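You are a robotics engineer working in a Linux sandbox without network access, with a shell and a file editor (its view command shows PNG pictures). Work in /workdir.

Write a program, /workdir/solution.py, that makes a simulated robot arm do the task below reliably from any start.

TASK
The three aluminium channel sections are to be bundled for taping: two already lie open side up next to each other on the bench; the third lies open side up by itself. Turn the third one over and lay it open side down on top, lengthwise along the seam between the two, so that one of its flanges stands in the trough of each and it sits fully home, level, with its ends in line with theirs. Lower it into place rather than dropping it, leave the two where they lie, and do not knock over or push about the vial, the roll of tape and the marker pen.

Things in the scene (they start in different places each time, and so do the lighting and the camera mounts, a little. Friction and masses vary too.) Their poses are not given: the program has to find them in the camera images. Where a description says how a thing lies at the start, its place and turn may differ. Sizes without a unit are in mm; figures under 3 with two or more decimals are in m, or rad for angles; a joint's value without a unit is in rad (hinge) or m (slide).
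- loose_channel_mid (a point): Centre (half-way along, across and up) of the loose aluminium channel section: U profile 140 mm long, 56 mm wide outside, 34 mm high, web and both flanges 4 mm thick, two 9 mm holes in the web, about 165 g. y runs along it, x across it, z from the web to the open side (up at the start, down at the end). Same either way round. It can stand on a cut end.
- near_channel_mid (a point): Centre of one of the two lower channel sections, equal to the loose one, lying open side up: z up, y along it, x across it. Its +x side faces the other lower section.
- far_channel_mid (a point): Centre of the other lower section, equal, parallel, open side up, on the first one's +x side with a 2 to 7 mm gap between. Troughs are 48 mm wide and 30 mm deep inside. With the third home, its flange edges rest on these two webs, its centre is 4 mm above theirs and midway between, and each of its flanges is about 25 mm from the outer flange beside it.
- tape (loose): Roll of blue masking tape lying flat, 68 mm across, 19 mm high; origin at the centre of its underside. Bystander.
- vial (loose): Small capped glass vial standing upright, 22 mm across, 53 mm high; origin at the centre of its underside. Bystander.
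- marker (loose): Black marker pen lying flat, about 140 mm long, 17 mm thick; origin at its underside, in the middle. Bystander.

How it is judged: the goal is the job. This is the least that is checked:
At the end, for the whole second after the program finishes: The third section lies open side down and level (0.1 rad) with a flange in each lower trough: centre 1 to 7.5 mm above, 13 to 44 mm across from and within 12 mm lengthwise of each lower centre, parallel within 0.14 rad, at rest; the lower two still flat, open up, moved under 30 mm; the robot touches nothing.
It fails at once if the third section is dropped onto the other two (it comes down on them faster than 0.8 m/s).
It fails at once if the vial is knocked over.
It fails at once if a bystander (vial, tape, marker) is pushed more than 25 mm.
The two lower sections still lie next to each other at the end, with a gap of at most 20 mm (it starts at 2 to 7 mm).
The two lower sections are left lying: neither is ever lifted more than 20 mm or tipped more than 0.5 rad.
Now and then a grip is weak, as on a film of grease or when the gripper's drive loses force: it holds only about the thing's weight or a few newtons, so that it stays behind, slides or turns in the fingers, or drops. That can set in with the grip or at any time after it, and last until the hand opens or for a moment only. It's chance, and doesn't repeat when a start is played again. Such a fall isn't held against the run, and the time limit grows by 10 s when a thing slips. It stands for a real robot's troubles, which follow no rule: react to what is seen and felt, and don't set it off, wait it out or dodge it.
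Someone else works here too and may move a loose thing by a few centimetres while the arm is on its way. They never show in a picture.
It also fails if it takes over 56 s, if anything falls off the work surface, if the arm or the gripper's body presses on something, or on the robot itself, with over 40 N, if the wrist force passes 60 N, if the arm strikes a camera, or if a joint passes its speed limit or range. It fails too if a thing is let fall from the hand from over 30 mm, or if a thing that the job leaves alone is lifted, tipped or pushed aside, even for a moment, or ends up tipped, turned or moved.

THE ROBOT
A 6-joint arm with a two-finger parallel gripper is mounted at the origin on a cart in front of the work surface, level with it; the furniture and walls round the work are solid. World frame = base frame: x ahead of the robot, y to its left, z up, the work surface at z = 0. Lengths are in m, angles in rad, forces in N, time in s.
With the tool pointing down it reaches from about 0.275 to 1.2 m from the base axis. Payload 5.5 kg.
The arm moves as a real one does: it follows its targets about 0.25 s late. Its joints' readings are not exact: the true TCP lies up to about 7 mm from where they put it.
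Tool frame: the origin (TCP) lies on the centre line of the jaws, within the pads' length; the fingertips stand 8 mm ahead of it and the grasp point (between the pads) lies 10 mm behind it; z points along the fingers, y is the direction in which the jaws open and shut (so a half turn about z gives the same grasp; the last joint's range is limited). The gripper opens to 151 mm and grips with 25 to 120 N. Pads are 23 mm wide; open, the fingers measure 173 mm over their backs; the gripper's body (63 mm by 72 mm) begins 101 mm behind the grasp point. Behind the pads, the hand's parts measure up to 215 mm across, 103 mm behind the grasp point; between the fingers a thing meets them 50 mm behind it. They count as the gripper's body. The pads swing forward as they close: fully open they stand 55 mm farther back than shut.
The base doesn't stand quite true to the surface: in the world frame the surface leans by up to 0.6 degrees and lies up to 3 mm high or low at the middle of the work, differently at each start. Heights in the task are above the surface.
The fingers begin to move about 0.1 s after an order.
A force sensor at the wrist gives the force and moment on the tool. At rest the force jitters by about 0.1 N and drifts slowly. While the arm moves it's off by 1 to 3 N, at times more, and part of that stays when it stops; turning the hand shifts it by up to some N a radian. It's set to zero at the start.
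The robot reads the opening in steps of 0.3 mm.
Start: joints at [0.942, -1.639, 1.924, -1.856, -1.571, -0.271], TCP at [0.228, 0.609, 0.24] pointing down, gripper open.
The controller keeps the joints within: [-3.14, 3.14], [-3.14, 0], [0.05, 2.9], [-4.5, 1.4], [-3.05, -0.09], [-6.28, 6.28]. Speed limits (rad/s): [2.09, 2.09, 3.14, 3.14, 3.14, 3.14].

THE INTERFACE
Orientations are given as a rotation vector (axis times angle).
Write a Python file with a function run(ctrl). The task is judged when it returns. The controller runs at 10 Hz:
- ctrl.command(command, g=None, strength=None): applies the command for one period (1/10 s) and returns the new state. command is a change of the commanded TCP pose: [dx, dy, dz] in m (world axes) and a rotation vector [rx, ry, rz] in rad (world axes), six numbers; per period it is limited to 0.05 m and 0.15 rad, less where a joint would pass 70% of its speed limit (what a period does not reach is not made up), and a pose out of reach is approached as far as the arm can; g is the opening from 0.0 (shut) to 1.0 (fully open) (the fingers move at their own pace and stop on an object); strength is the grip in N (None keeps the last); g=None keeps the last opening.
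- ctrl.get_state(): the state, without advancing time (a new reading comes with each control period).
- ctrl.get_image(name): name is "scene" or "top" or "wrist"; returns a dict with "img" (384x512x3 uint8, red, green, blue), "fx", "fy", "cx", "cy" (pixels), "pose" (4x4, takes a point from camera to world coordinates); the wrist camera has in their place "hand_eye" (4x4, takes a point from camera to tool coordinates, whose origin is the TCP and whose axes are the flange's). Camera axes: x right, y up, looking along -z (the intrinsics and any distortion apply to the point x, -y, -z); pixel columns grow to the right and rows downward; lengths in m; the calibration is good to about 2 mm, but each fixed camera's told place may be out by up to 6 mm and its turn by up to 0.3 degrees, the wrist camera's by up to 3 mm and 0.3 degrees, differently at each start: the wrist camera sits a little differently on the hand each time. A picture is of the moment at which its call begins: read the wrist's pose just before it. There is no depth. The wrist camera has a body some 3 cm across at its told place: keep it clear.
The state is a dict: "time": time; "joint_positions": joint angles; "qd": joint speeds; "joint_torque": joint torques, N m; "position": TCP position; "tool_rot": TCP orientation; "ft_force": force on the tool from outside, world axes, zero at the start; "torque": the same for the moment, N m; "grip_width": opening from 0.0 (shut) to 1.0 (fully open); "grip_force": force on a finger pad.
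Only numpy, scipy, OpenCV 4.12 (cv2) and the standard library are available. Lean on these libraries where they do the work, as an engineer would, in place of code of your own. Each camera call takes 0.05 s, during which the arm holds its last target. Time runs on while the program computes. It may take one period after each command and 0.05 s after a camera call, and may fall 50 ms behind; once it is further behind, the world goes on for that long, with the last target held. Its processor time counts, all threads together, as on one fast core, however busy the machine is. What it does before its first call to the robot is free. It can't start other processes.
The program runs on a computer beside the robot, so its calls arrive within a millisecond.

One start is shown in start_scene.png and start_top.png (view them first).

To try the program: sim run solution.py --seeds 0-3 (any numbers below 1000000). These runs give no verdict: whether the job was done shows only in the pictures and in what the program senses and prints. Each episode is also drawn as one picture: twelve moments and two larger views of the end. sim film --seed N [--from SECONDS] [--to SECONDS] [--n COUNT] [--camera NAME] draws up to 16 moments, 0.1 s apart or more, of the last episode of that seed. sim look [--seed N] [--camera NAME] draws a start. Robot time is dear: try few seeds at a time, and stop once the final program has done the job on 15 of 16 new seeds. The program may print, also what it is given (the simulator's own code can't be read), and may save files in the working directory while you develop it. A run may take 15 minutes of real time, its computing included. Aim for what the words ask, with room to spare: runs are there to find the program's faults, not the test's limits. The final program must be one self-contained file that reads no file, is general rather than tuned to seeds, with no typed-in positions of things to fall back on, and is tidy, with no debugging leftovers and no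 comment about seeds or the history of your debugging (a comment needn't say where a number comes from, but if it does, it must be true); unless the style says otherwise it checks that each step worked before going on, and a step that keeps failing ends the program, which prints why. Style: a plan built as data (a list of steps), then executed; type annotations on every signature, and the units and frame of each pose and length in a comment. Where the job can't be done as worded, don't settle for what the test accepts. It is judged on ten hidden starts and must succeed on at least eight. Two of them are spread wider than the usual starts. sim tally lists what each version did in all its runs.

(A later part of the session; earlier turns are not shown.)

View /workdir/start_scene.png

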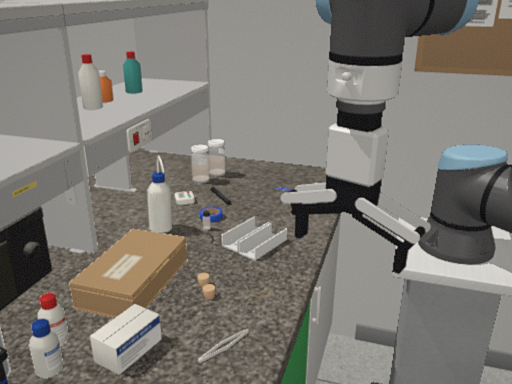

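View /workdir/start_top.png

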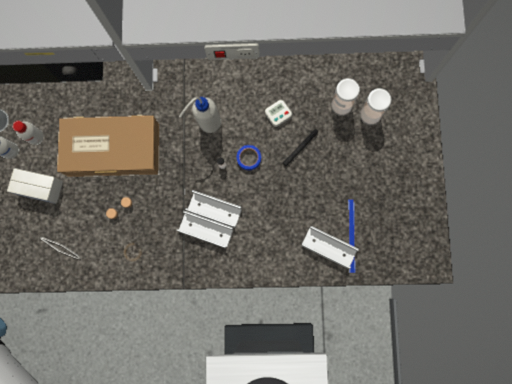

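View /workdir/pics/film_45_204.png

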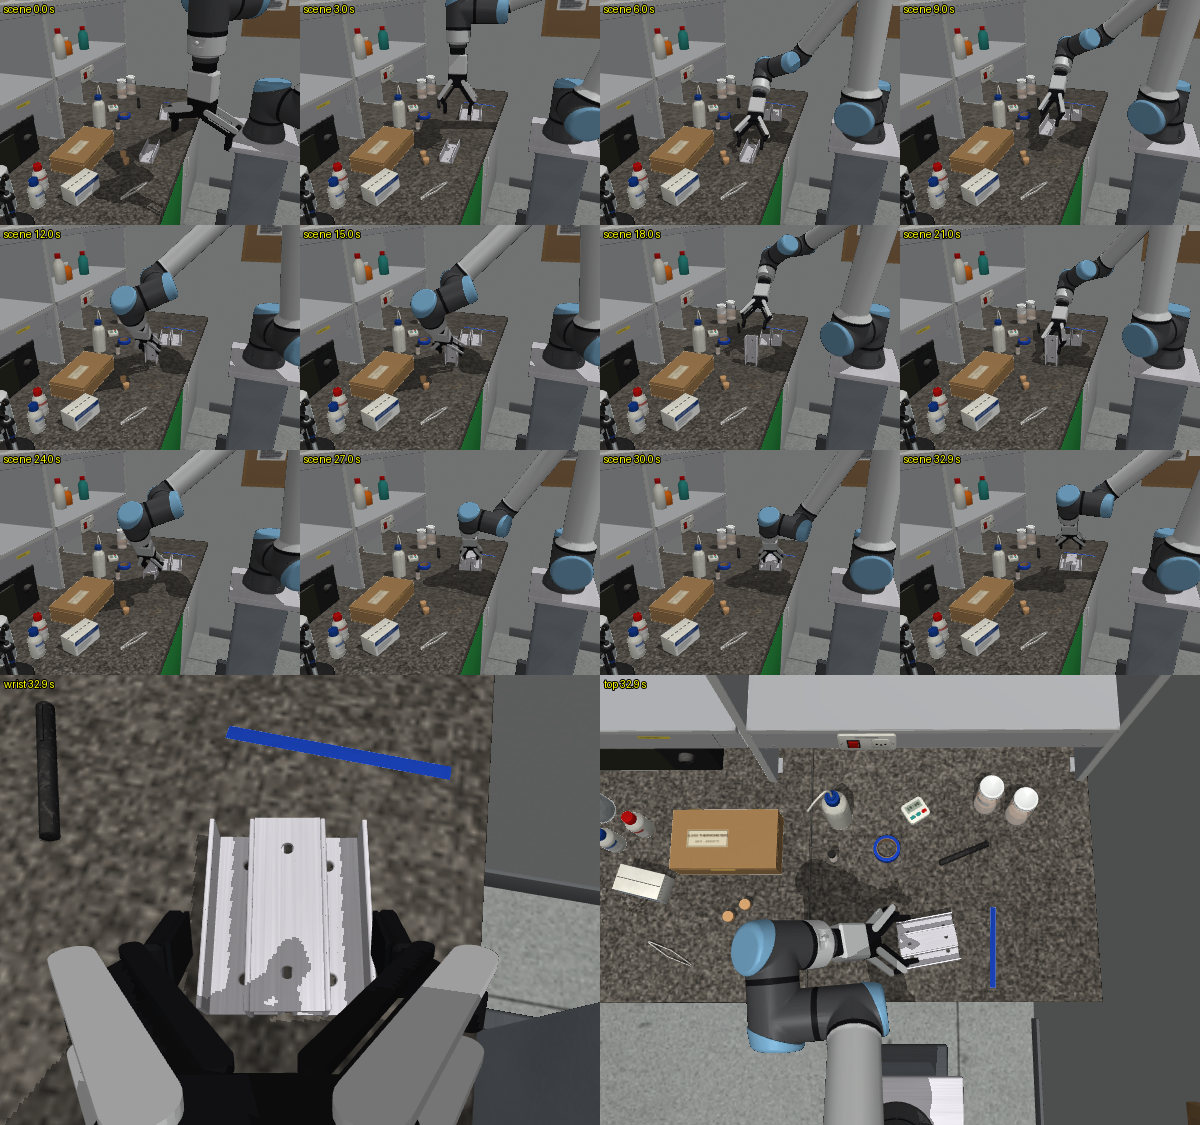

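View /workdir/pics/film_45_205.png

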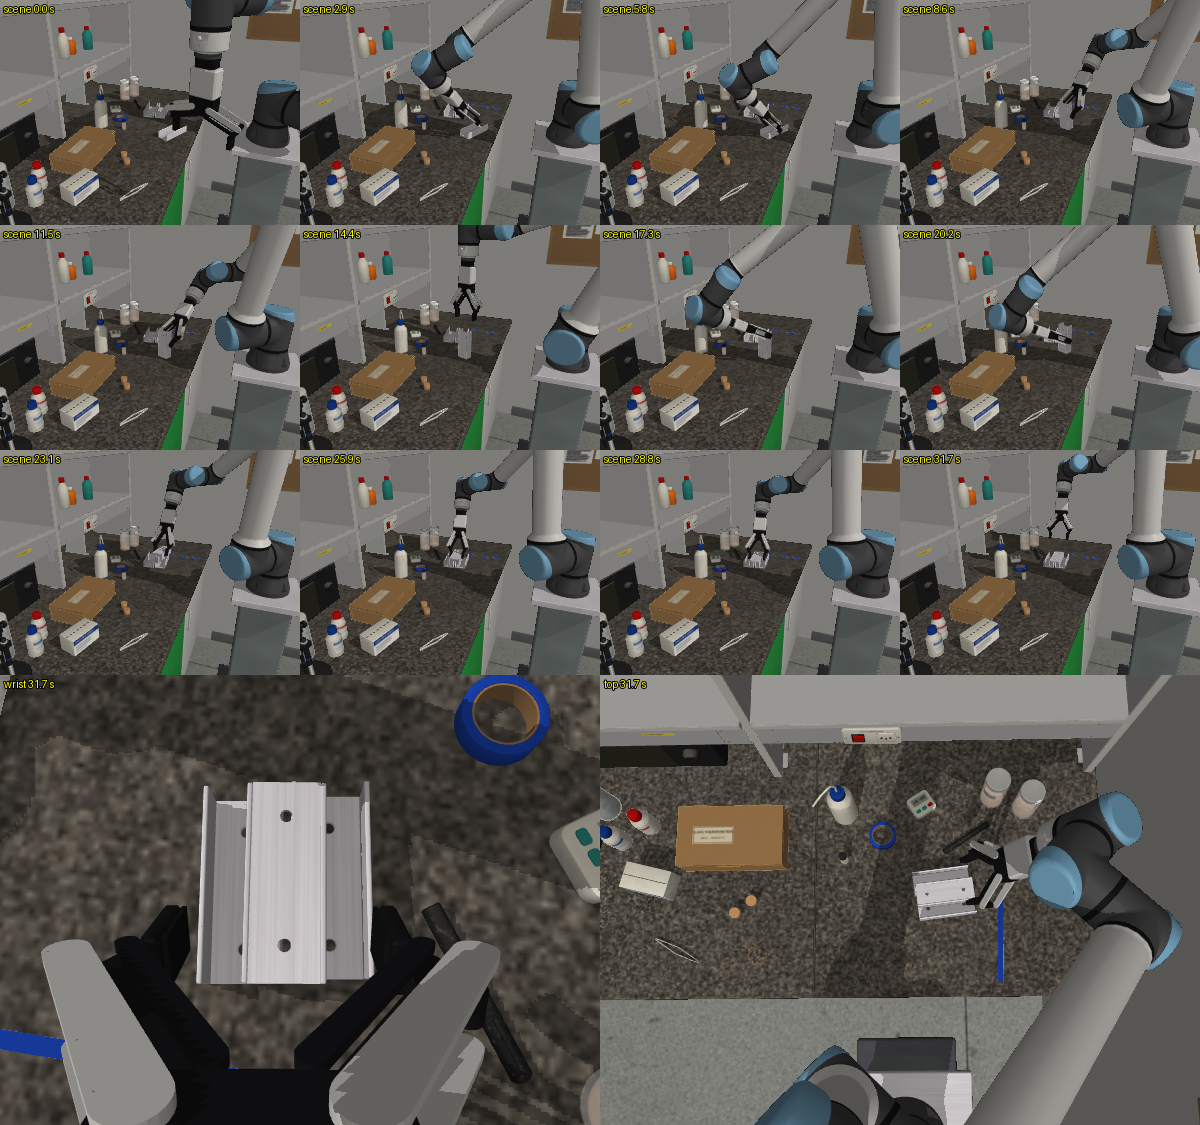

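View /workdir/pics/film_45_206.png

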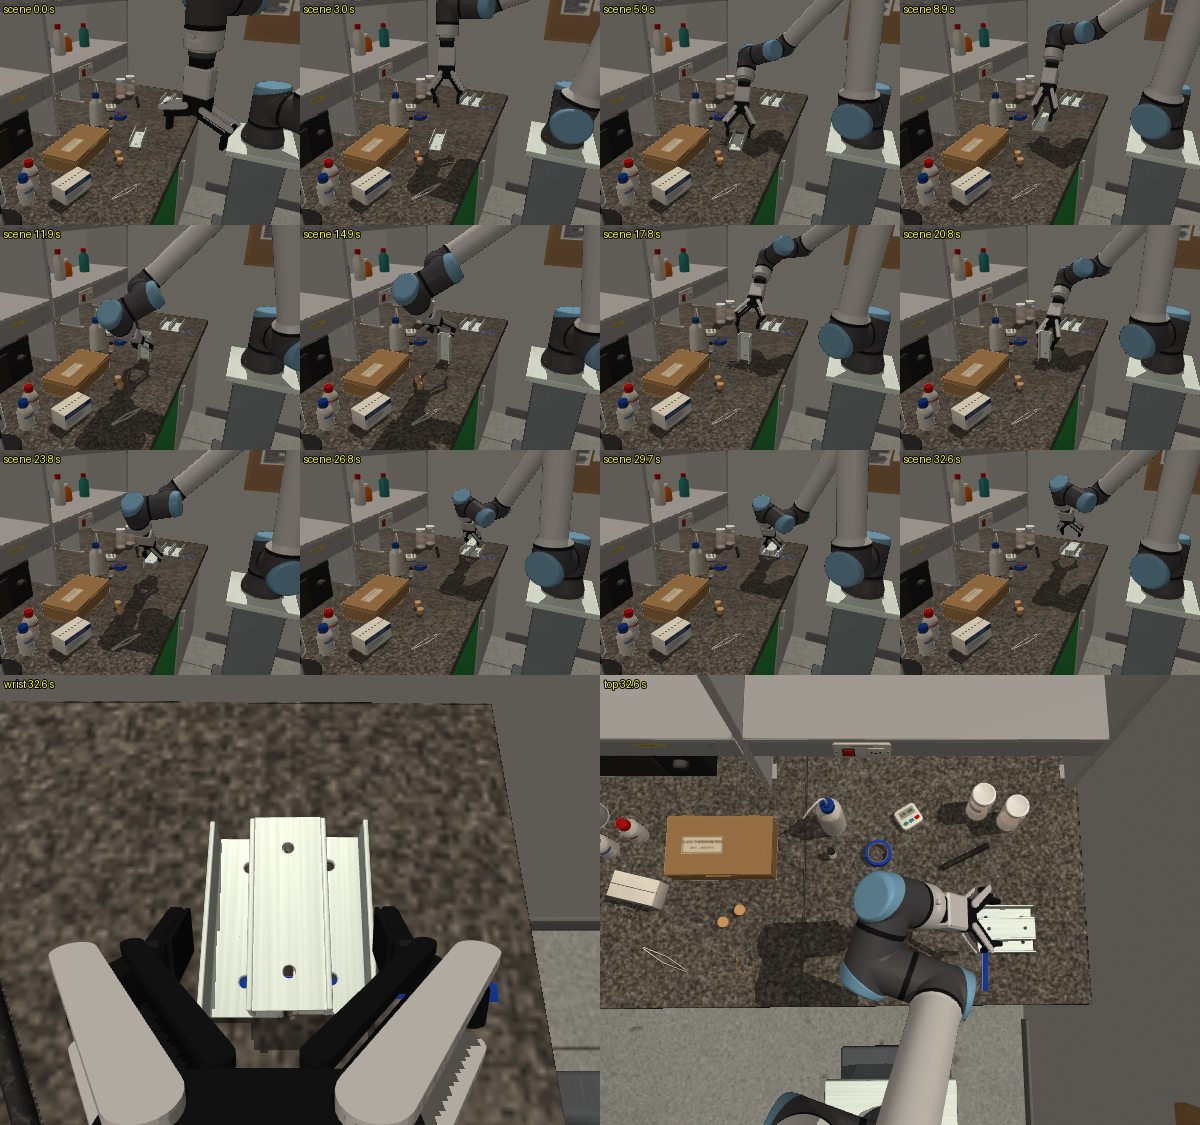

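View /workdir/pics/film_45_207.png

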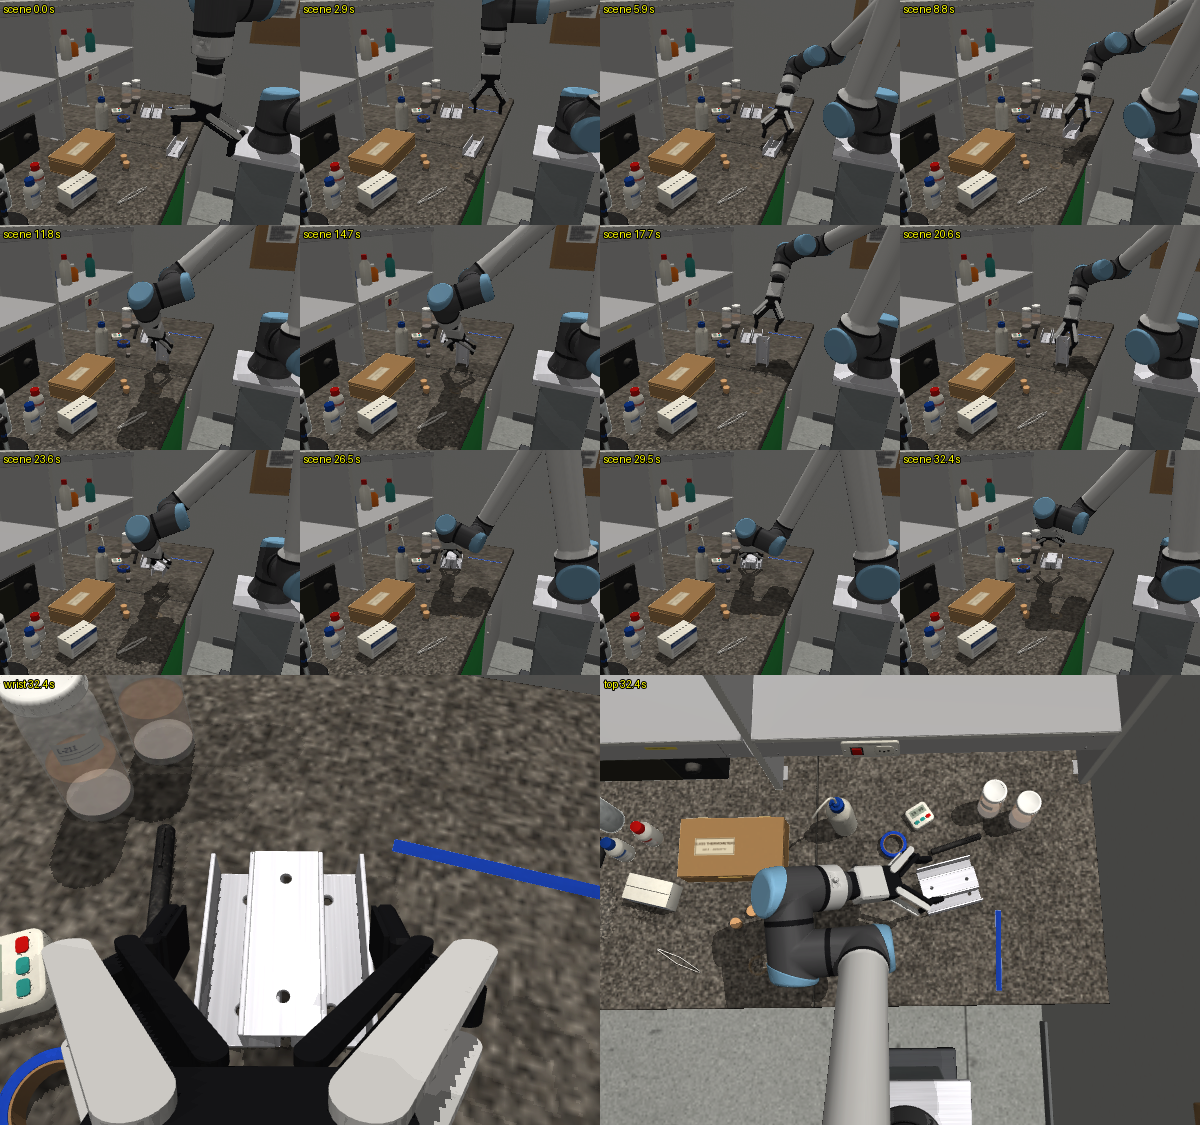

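```bash
cd /workdir && sim run solution.py --seeds 208-211
```

```text
seed 208: ran (33.32 s, 0.38 s of it while the program computed)
  peaks (forces smoothed over 0.04 s; joint_speed as a share of its limit): {'wrist_N': 10.92, 'joint_speed': 0.49}
  printed:
      0.0 s  reach for the section
      6.5 s  grip and lift it
      8.4 s  stand it on its end
     10.8 s  the section has shifted in the fingers
     14.6 s  touched down +1.1 mm from the expected height
     15.8 s  reach for it from the web's side
     20.6 s  grip and lift it again
     22.3 s  bring it over the seam, open side down
     25.7 s  the section has shifted in the fingers
     25.7 s  lower it home
     30.2 s  touched down -0.5 mm from the expected height
     31.0 s  inspect the bundle
     31.9 s  off home by -0.3 mm across, +1.8 mm along and +0.008 rad; the gap is 1.9 mm
     31.9 s  done
seed 209: ran (30.97 s, 0.37 s of it while the program computed)
  peaks (forces smoothed over 0.04 s; joint_speed as a share of its limit): {'wrist_N': 20.7, 'joint_speed': 0.49}
  printed:
      0.0 s  reach for the section
      5.1 s  grip and lift it
      7.0 s  stand it on its end
     12.5 s  touched down -0.1 mm from the expected height
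     13.7 s  reach for it from the web's side
     18.3 s  grip and lift it again
     20.0 s  bring it over the seam, open side down
     23.3 s  lower it home
     27.9 s  touched down -0.6 mm from the expected height
     28.7 s  inspect the bundle
     29.6 s  off home by +0.5 mm across, -1.0 mm along and +0.011 rad; the gap is 3.3 mm
     29.6 s  done
seed 210: ran (32.83 s, 0.53 s of it while the program computed)
  peaks (forces smoothed over 0.04 s; joint_speed as a share of its limit): {'wrist_N': 24.39, 'joint_speed': 0.53}; upsets: ['loose_channel was moved 23 mm at 2.2 s']
  printed:
      0.0 s  reach for the section
      5.3 s  grip and lift it
      7.2 s  stand it on its end
     13.8 s  touched down -3.0 mm from the expected height
     15.0 s  reach for it from the web's side
     19.6 s  grip and lift it again
     21.3 s  bring it over the seam, open side down
     24.8 s  lower it home
     29.7 s  touched down -1.3 mm from the expected height
     30.5 s  inspect the bundle
     31.4 s  off home by +0.7 mm across, -0.8 mm along and +0.008 rad; the gap is 4.7 mm
     31.4 s  done
seed 211: ran (32.53 s, 0.43 s of it while the program computed)
  peaks (forces smoothed over 0.04 s; joint_speed as a share of its limit): {'wrist_N': 10.34, 'joint_speed': 0.47}; upsets: ['loose_channel was moved 22 mm at 2.7 s']
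  printed:
      0.0 s  reach for the section
      6.3 s  grip and lift it
      8.2 s  stand it on its end
     13.6 s  touched down +2.2 mm from the expected height
     14.8 s  reach for it from the web's side
     19.5 s  grip and lift it again
     21.2 s  bring it over the seam, open side down
     25.1 s  lower it home
     29.4 s  touched down +0.3 mm from the expected height
     30.2 s  inspect the bundle
     31.1 s  off home by -0.9 mm across, +0.2 mm along and +0.003 rad; the gap is 4.6 mm
     31.1 s  done
seed 208 drawn, picture: /workdir/pics/film_49_208.png
seed 209 drawn, picture: /workdir/pics/film_49_209.png
seed 210 drawn, picture: /workdir/pics/film_49_210.png
seed 211 drawn, picture: /workdir/pics/film_49_211.png
4 run
```

View /workdir/pics/film_49_208.png

View /workdir/pics/film_49_209.png

View /workdir/pics/film_49_210.png

View /workdir/pics/film_49_211.png

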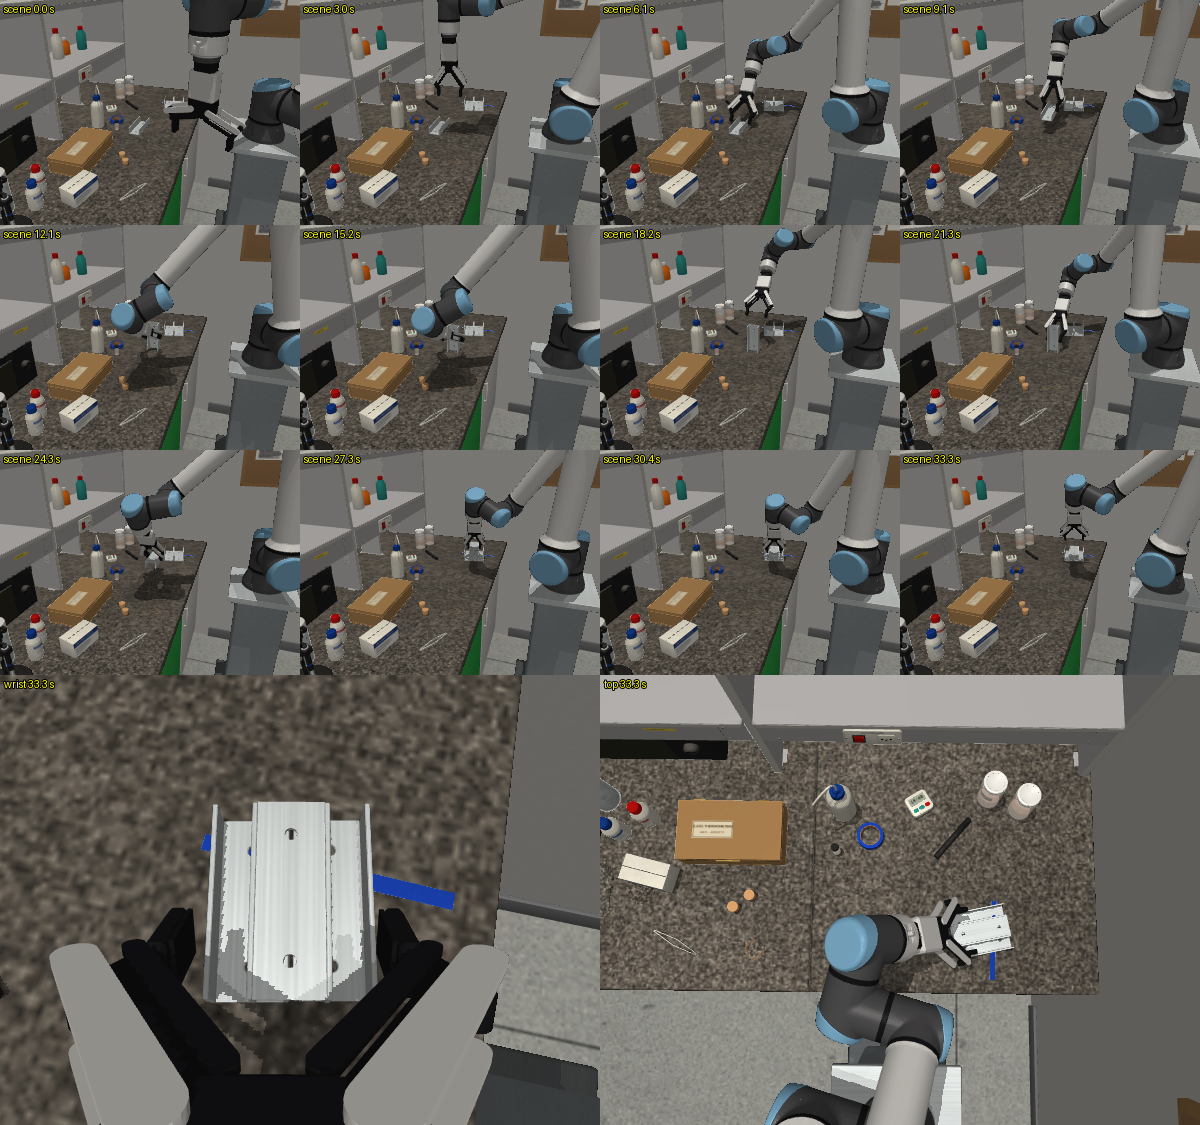

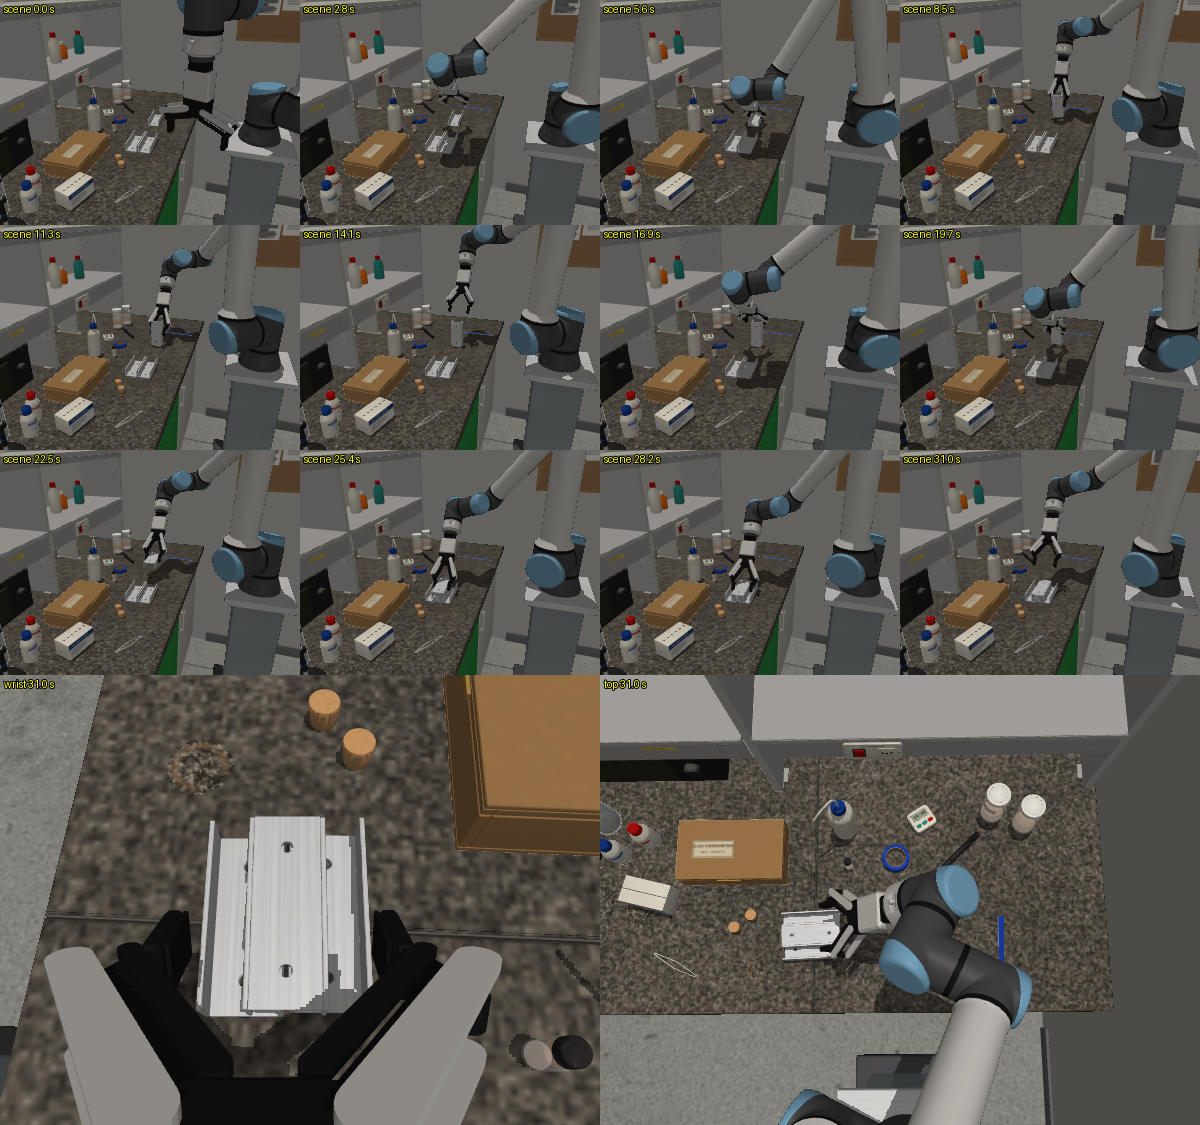

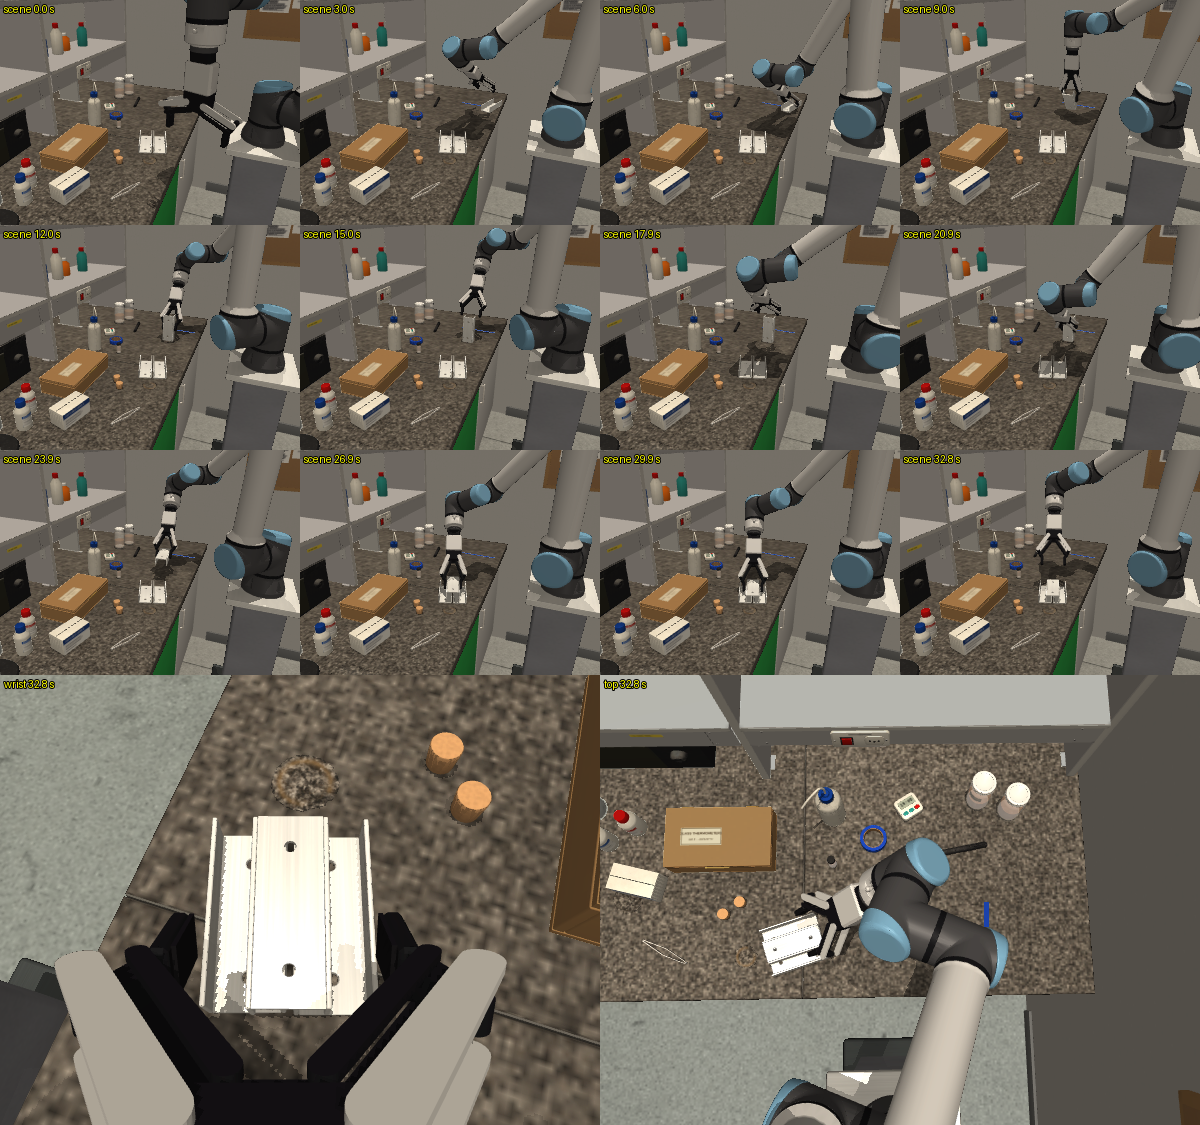

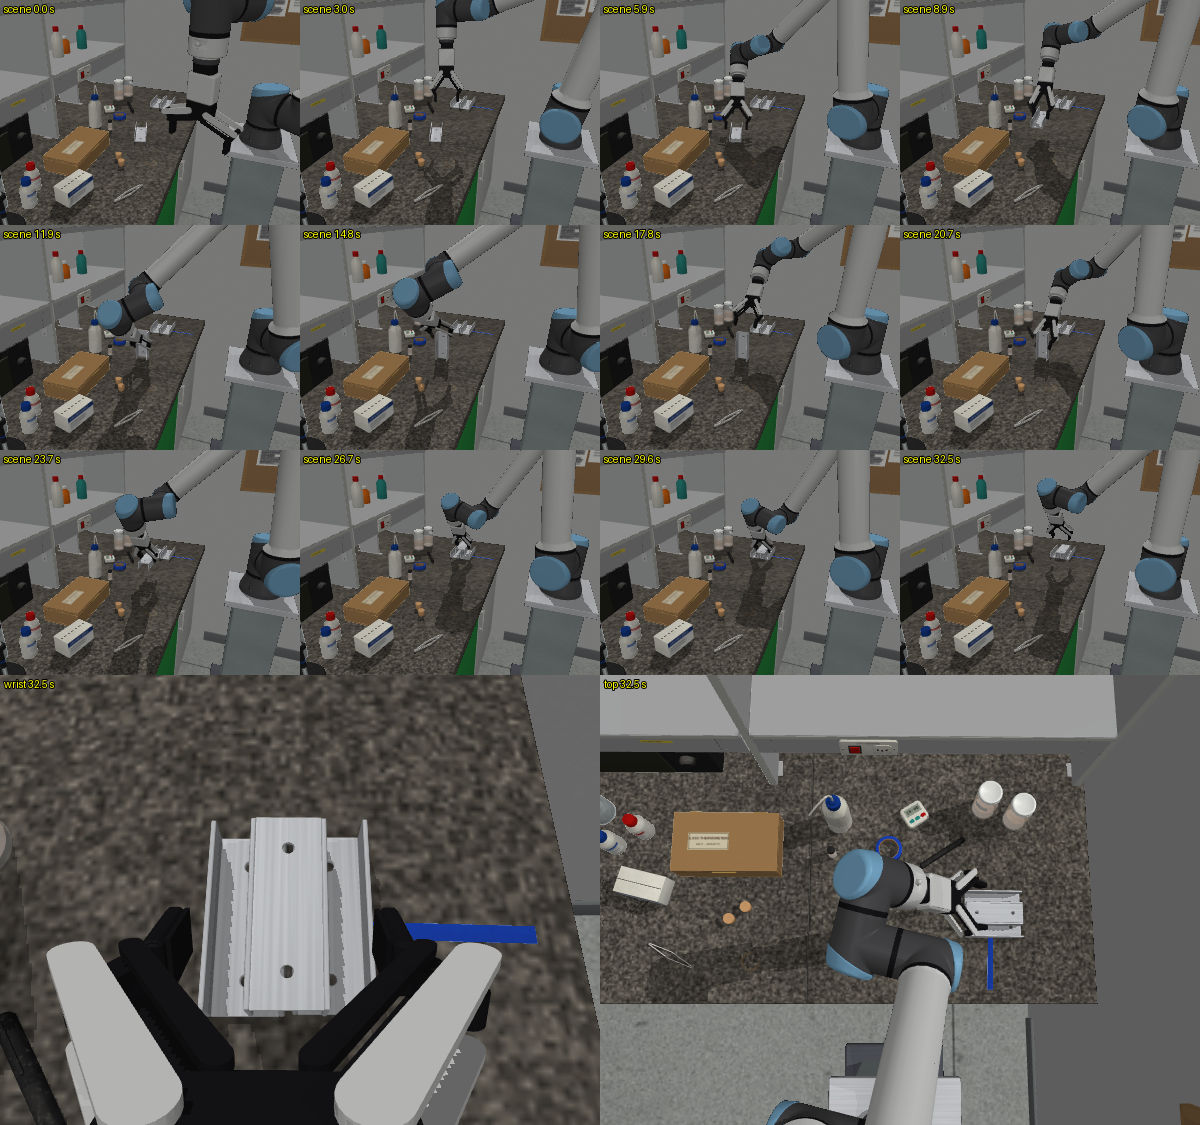

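```bash
cd /workdir && sim run solution.py --seeds 212-215
```

```text
seed 212: ran (32.48 s, 0.38 s of it while the program computed)
  peaks (forces smoothed over 0.04 s; joint_speed as a share of its limit): {'wrist_N': 17.58, 'joint_speed': 0.57}
  printed:
      0.0 s  reach for the section
      5.4 s  grip and lift it
      7.3 s  stand it on its end
     13.9 s  touched down -3.8 mm from the expected height
     15.1 s  reach for it from the web's side
     19.8 s  grip and lift it again
     21.5 s  bring it over the seam, open side down
     24.7 s  lower it home
     29.4 s  touched down -0.3 mm from the expected height
     30.2 s  inspect the bundle
     31.1 s  off home by -0.6 mm across, +2.3 mm along and +0.012 rad; the gap is 5.6 mm
     31.1 s  done
seed 213: ran (31.02 s, 0.53 s of it while the program computed)
  peaks (forces smoothed over 0.04 s; joint_speed as a share of its limit): {'wrist_N': 25.93, 'joint_speed': 0.53}
  printed:
      0.0 s  reach for the section
      5.1 s  grip and lift it
      7.0 s  stand it on its end
     12.9 s  touched down -1.1 mm from the expected height
     14.1 s  reach for it from the web's side
     18.8 s  grip and lift it again
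     20.5 s  bring it over the seam, open side down
     23.7 s  lower it home
     27.9 s  touched down +1.3 mm from the expected height
     28.7 s  inspect the bundle
     29.6 s  off home by +0.9 mm across, +0.3 mm along and +0.019 rad; the gap is 1.8 mm
     29.6 s  done
seed 214: ran (32.77 s, 0.37 s of it while the program computed)
  peaks (forces smoothed over 0.04 s; joint_speed as a share of its limit): {'wrist_N': 10.6, 'joint_speed': 0.52}; upsets: ['loose_channel was moved 24 mm at 1.9 s']
  printed:
      0.0 s  reach for the section
      6.3 s  grip and lift it
      8.2 s  stand it on its end
     13.6 s  touched down +2.7 mm from the expected height
     14.8 s  reach for it from the web's side
     19.5 s  grip and lift it again
     21.2 s  bring it over the seam, open side down
     25.3 s  lower it home
     29.7 s  touched down +0.7 mm from the expected height
     30.5 s  inspect the bundle
     31.4 s  off home by +0.1 mm across, -0.4 mm along and -0.005 rad; the gap is 4.7 mm
     31.4 s  done
seed 215: ran (33.18 s, 0.38 s of it while the program computed)
  peaks (forces smoothed over 0.04 s; joint_speed as a share of its limit): {'wrist_N': 11.41, 'joint_speed': 0.51}; upsets: ['loose_channel was moved 25 mm at 1.9 s']
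  printed:
      0.0 s  reach for the section
      6.3 s  grip and lift it
      8.2 s  stand it on its end
     13.8 s  touched down +0.9 mm from the expected height
     15.0 s  reach for it from the web's side
     19.6 s  grip and lift it again
     21.3 s  bring it over the seam, open side down
     25.5 s  lower it home
     30.1 s  touched down -0.4 mm from the expected height
     30.9 s  inspect the bundle
     31.8 s  off home by +1.2 mm across, -0.0 mm along and +0.009 rad; the gap is 3.5 mm
     31.8 s  done
seed 212 drawn, picture: /workdir/pics/film_53_212.png
seed 213 drawn, picture: /workdir/pics/film_53_213.png
seed 214 drawn, picture: /workdir/pics/film_53_214.png
seed 215 drawn, picture: /workdir/pics/film_53_215.png
4 run
```

View /workdir/pics/film_53_212.png

View /workdir/pics/film_53_213.png

View /workdir/pics/film_53_214.png

View /workdir/pics/film_53_215.png

```bash
cd /workdir && md5sum solution.py && sim tally
```

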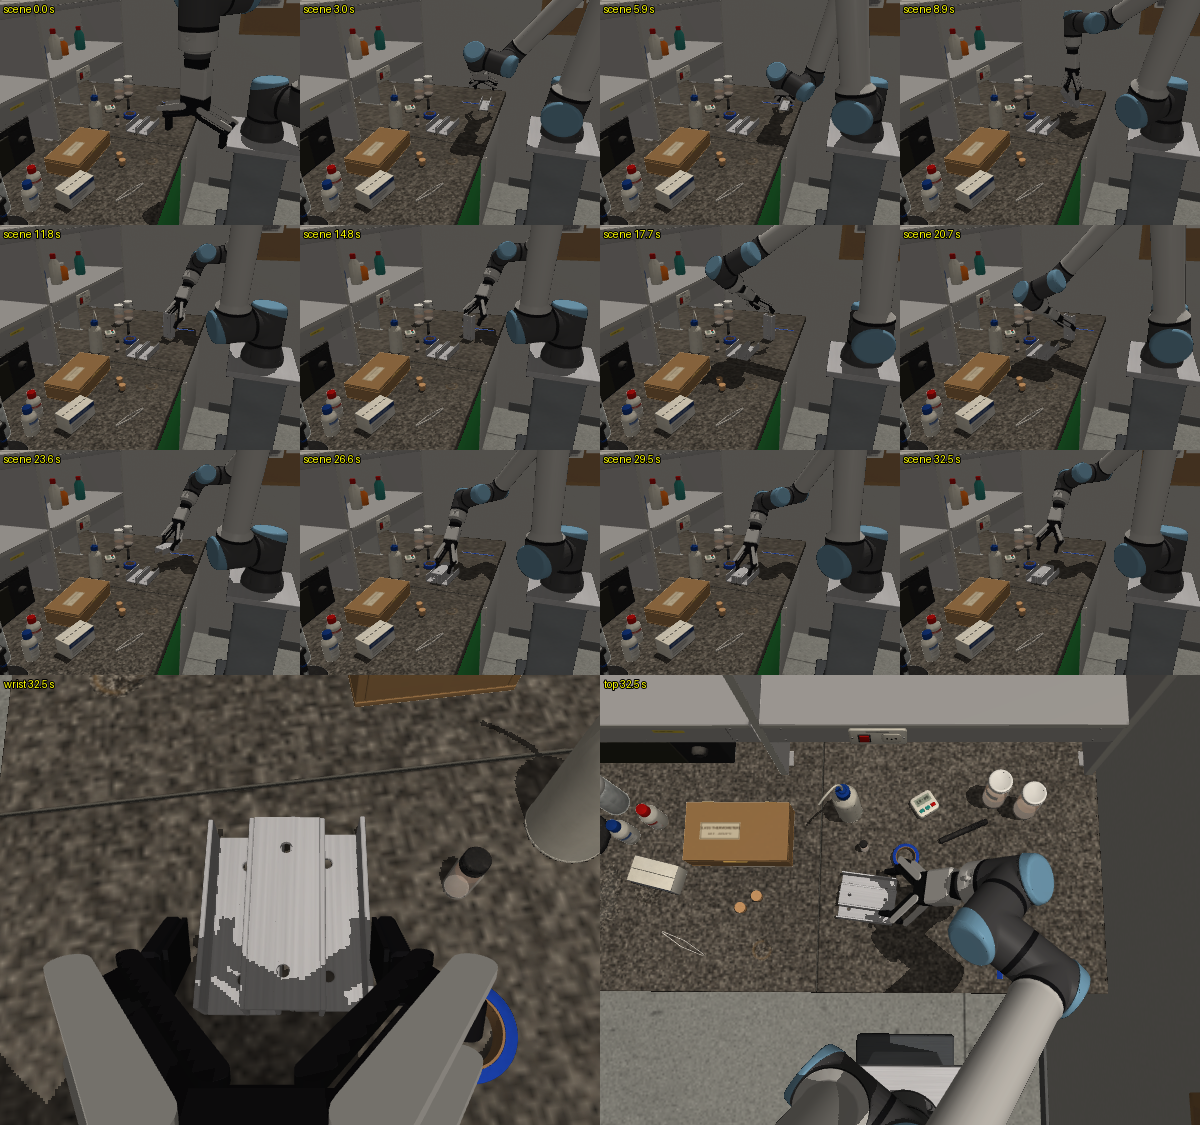

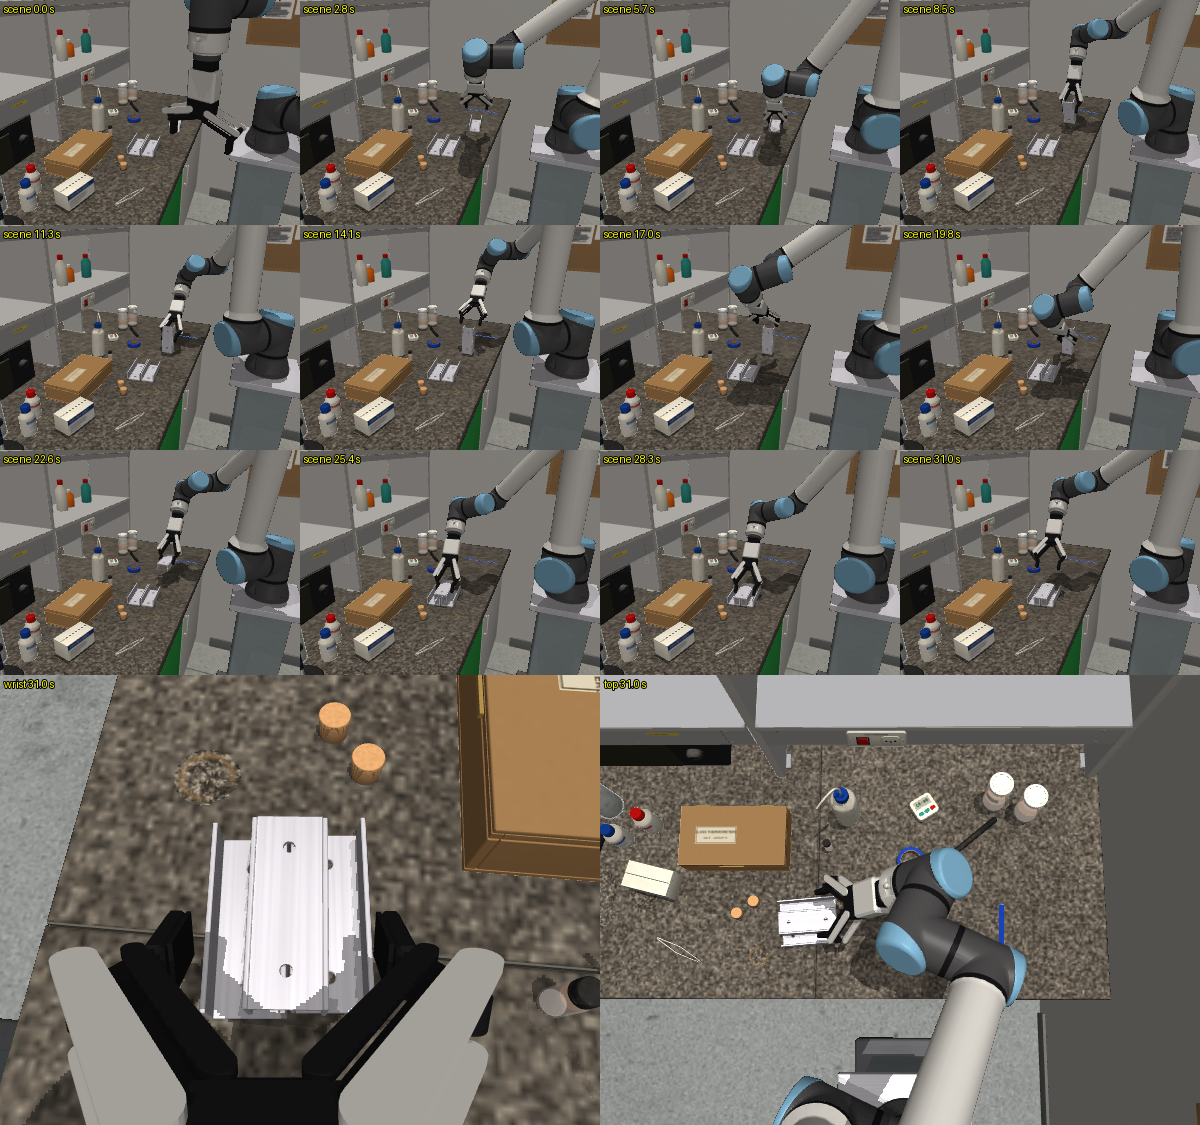

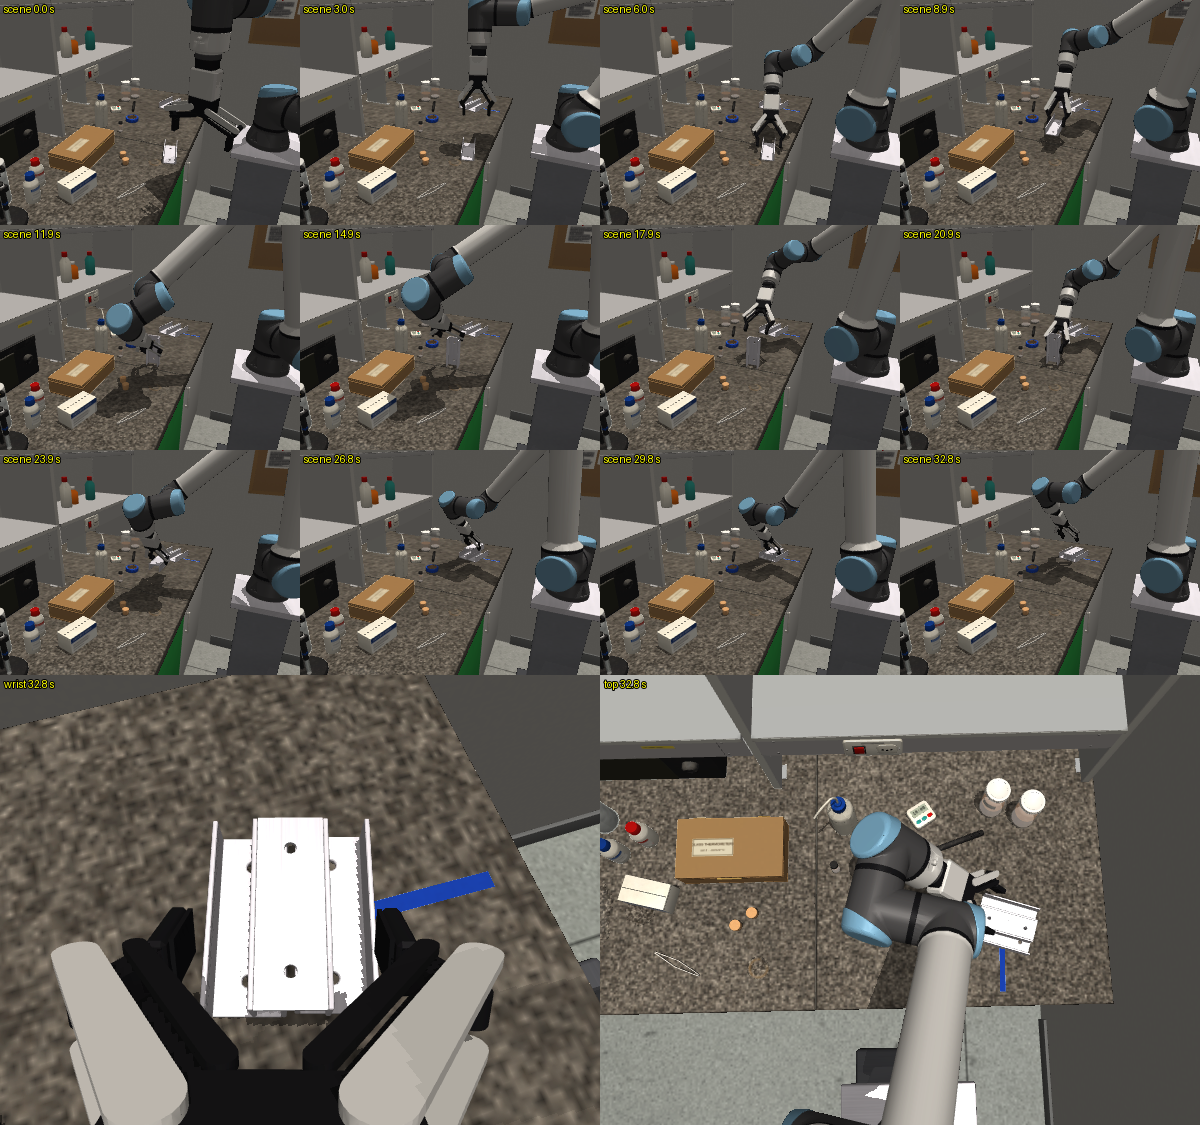

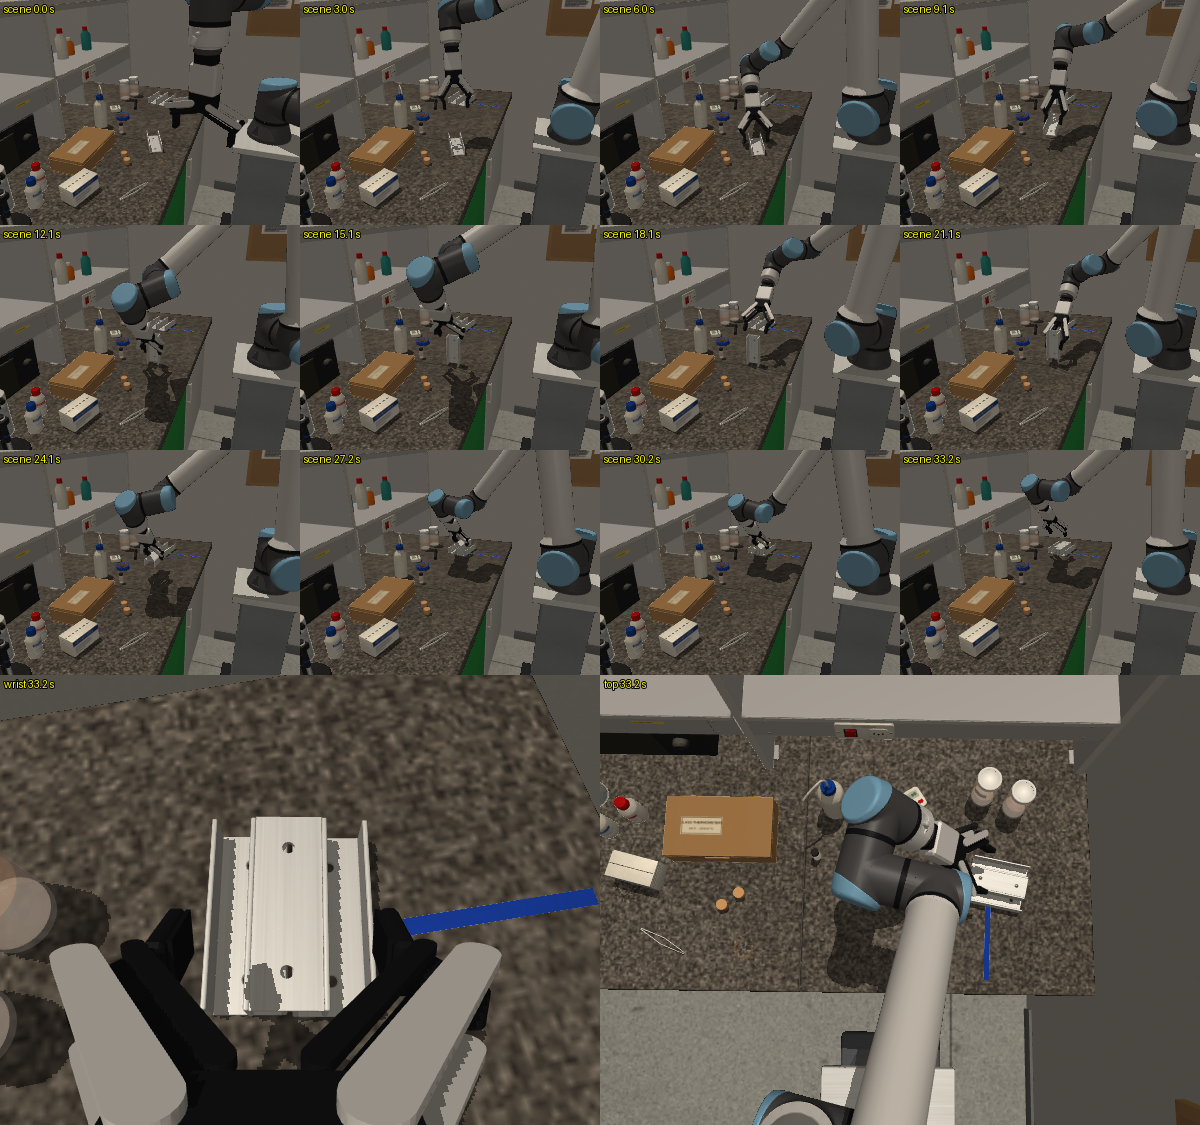

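```text
b294d92b92bed59174e99a9853e5467c  solution.py
versions 1-14: 24 runs
version 15, dev.py: 1 runs, on seeds 15; peak wrist force 19 N, highest fall 0 mm, largest shift of a thing to be left alone 0 mm
version 16, dev.py: 1 runs, on seeds 11; peak wrist force 16 N, highest fall 0 mm, largest shift of a thing to be left alone 0 mm
version 17, dev.py: 1 runs, on seeds 17; peak wrist force 23 N, highest fall 16 mm, largest shift of a thing to be left alone 0 mm
version 18, dev.py: 1 runs, on seeds 14; peak wrist force 16 N, highest fall 0 mm, largest shift of a thing to be left alone 0 mm
version 19, dev.py: 1 runs, on seeds 15; peak wrist force 10 N, highest fall 1 mm, largest shift of a thing to be left alone 0 mm
version 20, dev.py: 1 runs, on seeds 18; peak wrist force 12 N, highest fall 0 mm, largest shift of a thing to be left alone 0 mm
version 21, dev.py: 1 runs, on seeds 18; peak wrist force 15 N, highest fall 12 mm, largest shift of a thing to be left alone 0 mm
version 22, dev.py: 2 runs, on seeds 18-19; peak wrist force 23 N, highest fall 7 mm, largest shift of a thing to be left alone 0 mm
version 23, dev.py: 2 runs, on seeds 20-21; peak wrist force 22 N, highest fall 47 mm, largest shift of a thing to be left alone 0 mm
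version 24, dev.py: 1 runs, on seeds 22; peak wrist force 17 N, highest fall 0 mm, largest shift of a thing to be left alone 0 mm
version 25, dev.py: 1 runs, on seeds 23; peak wrist force 17 N, highest fall 35 mm, largest shift of a thing to be left alone 0 mm
version 26, solution.py as it stands: 16 runs, on seeds 200-215; peak wrist force 26 N, highest fall 0 mm, largest shift of a thing to be left alone 0 mm
```

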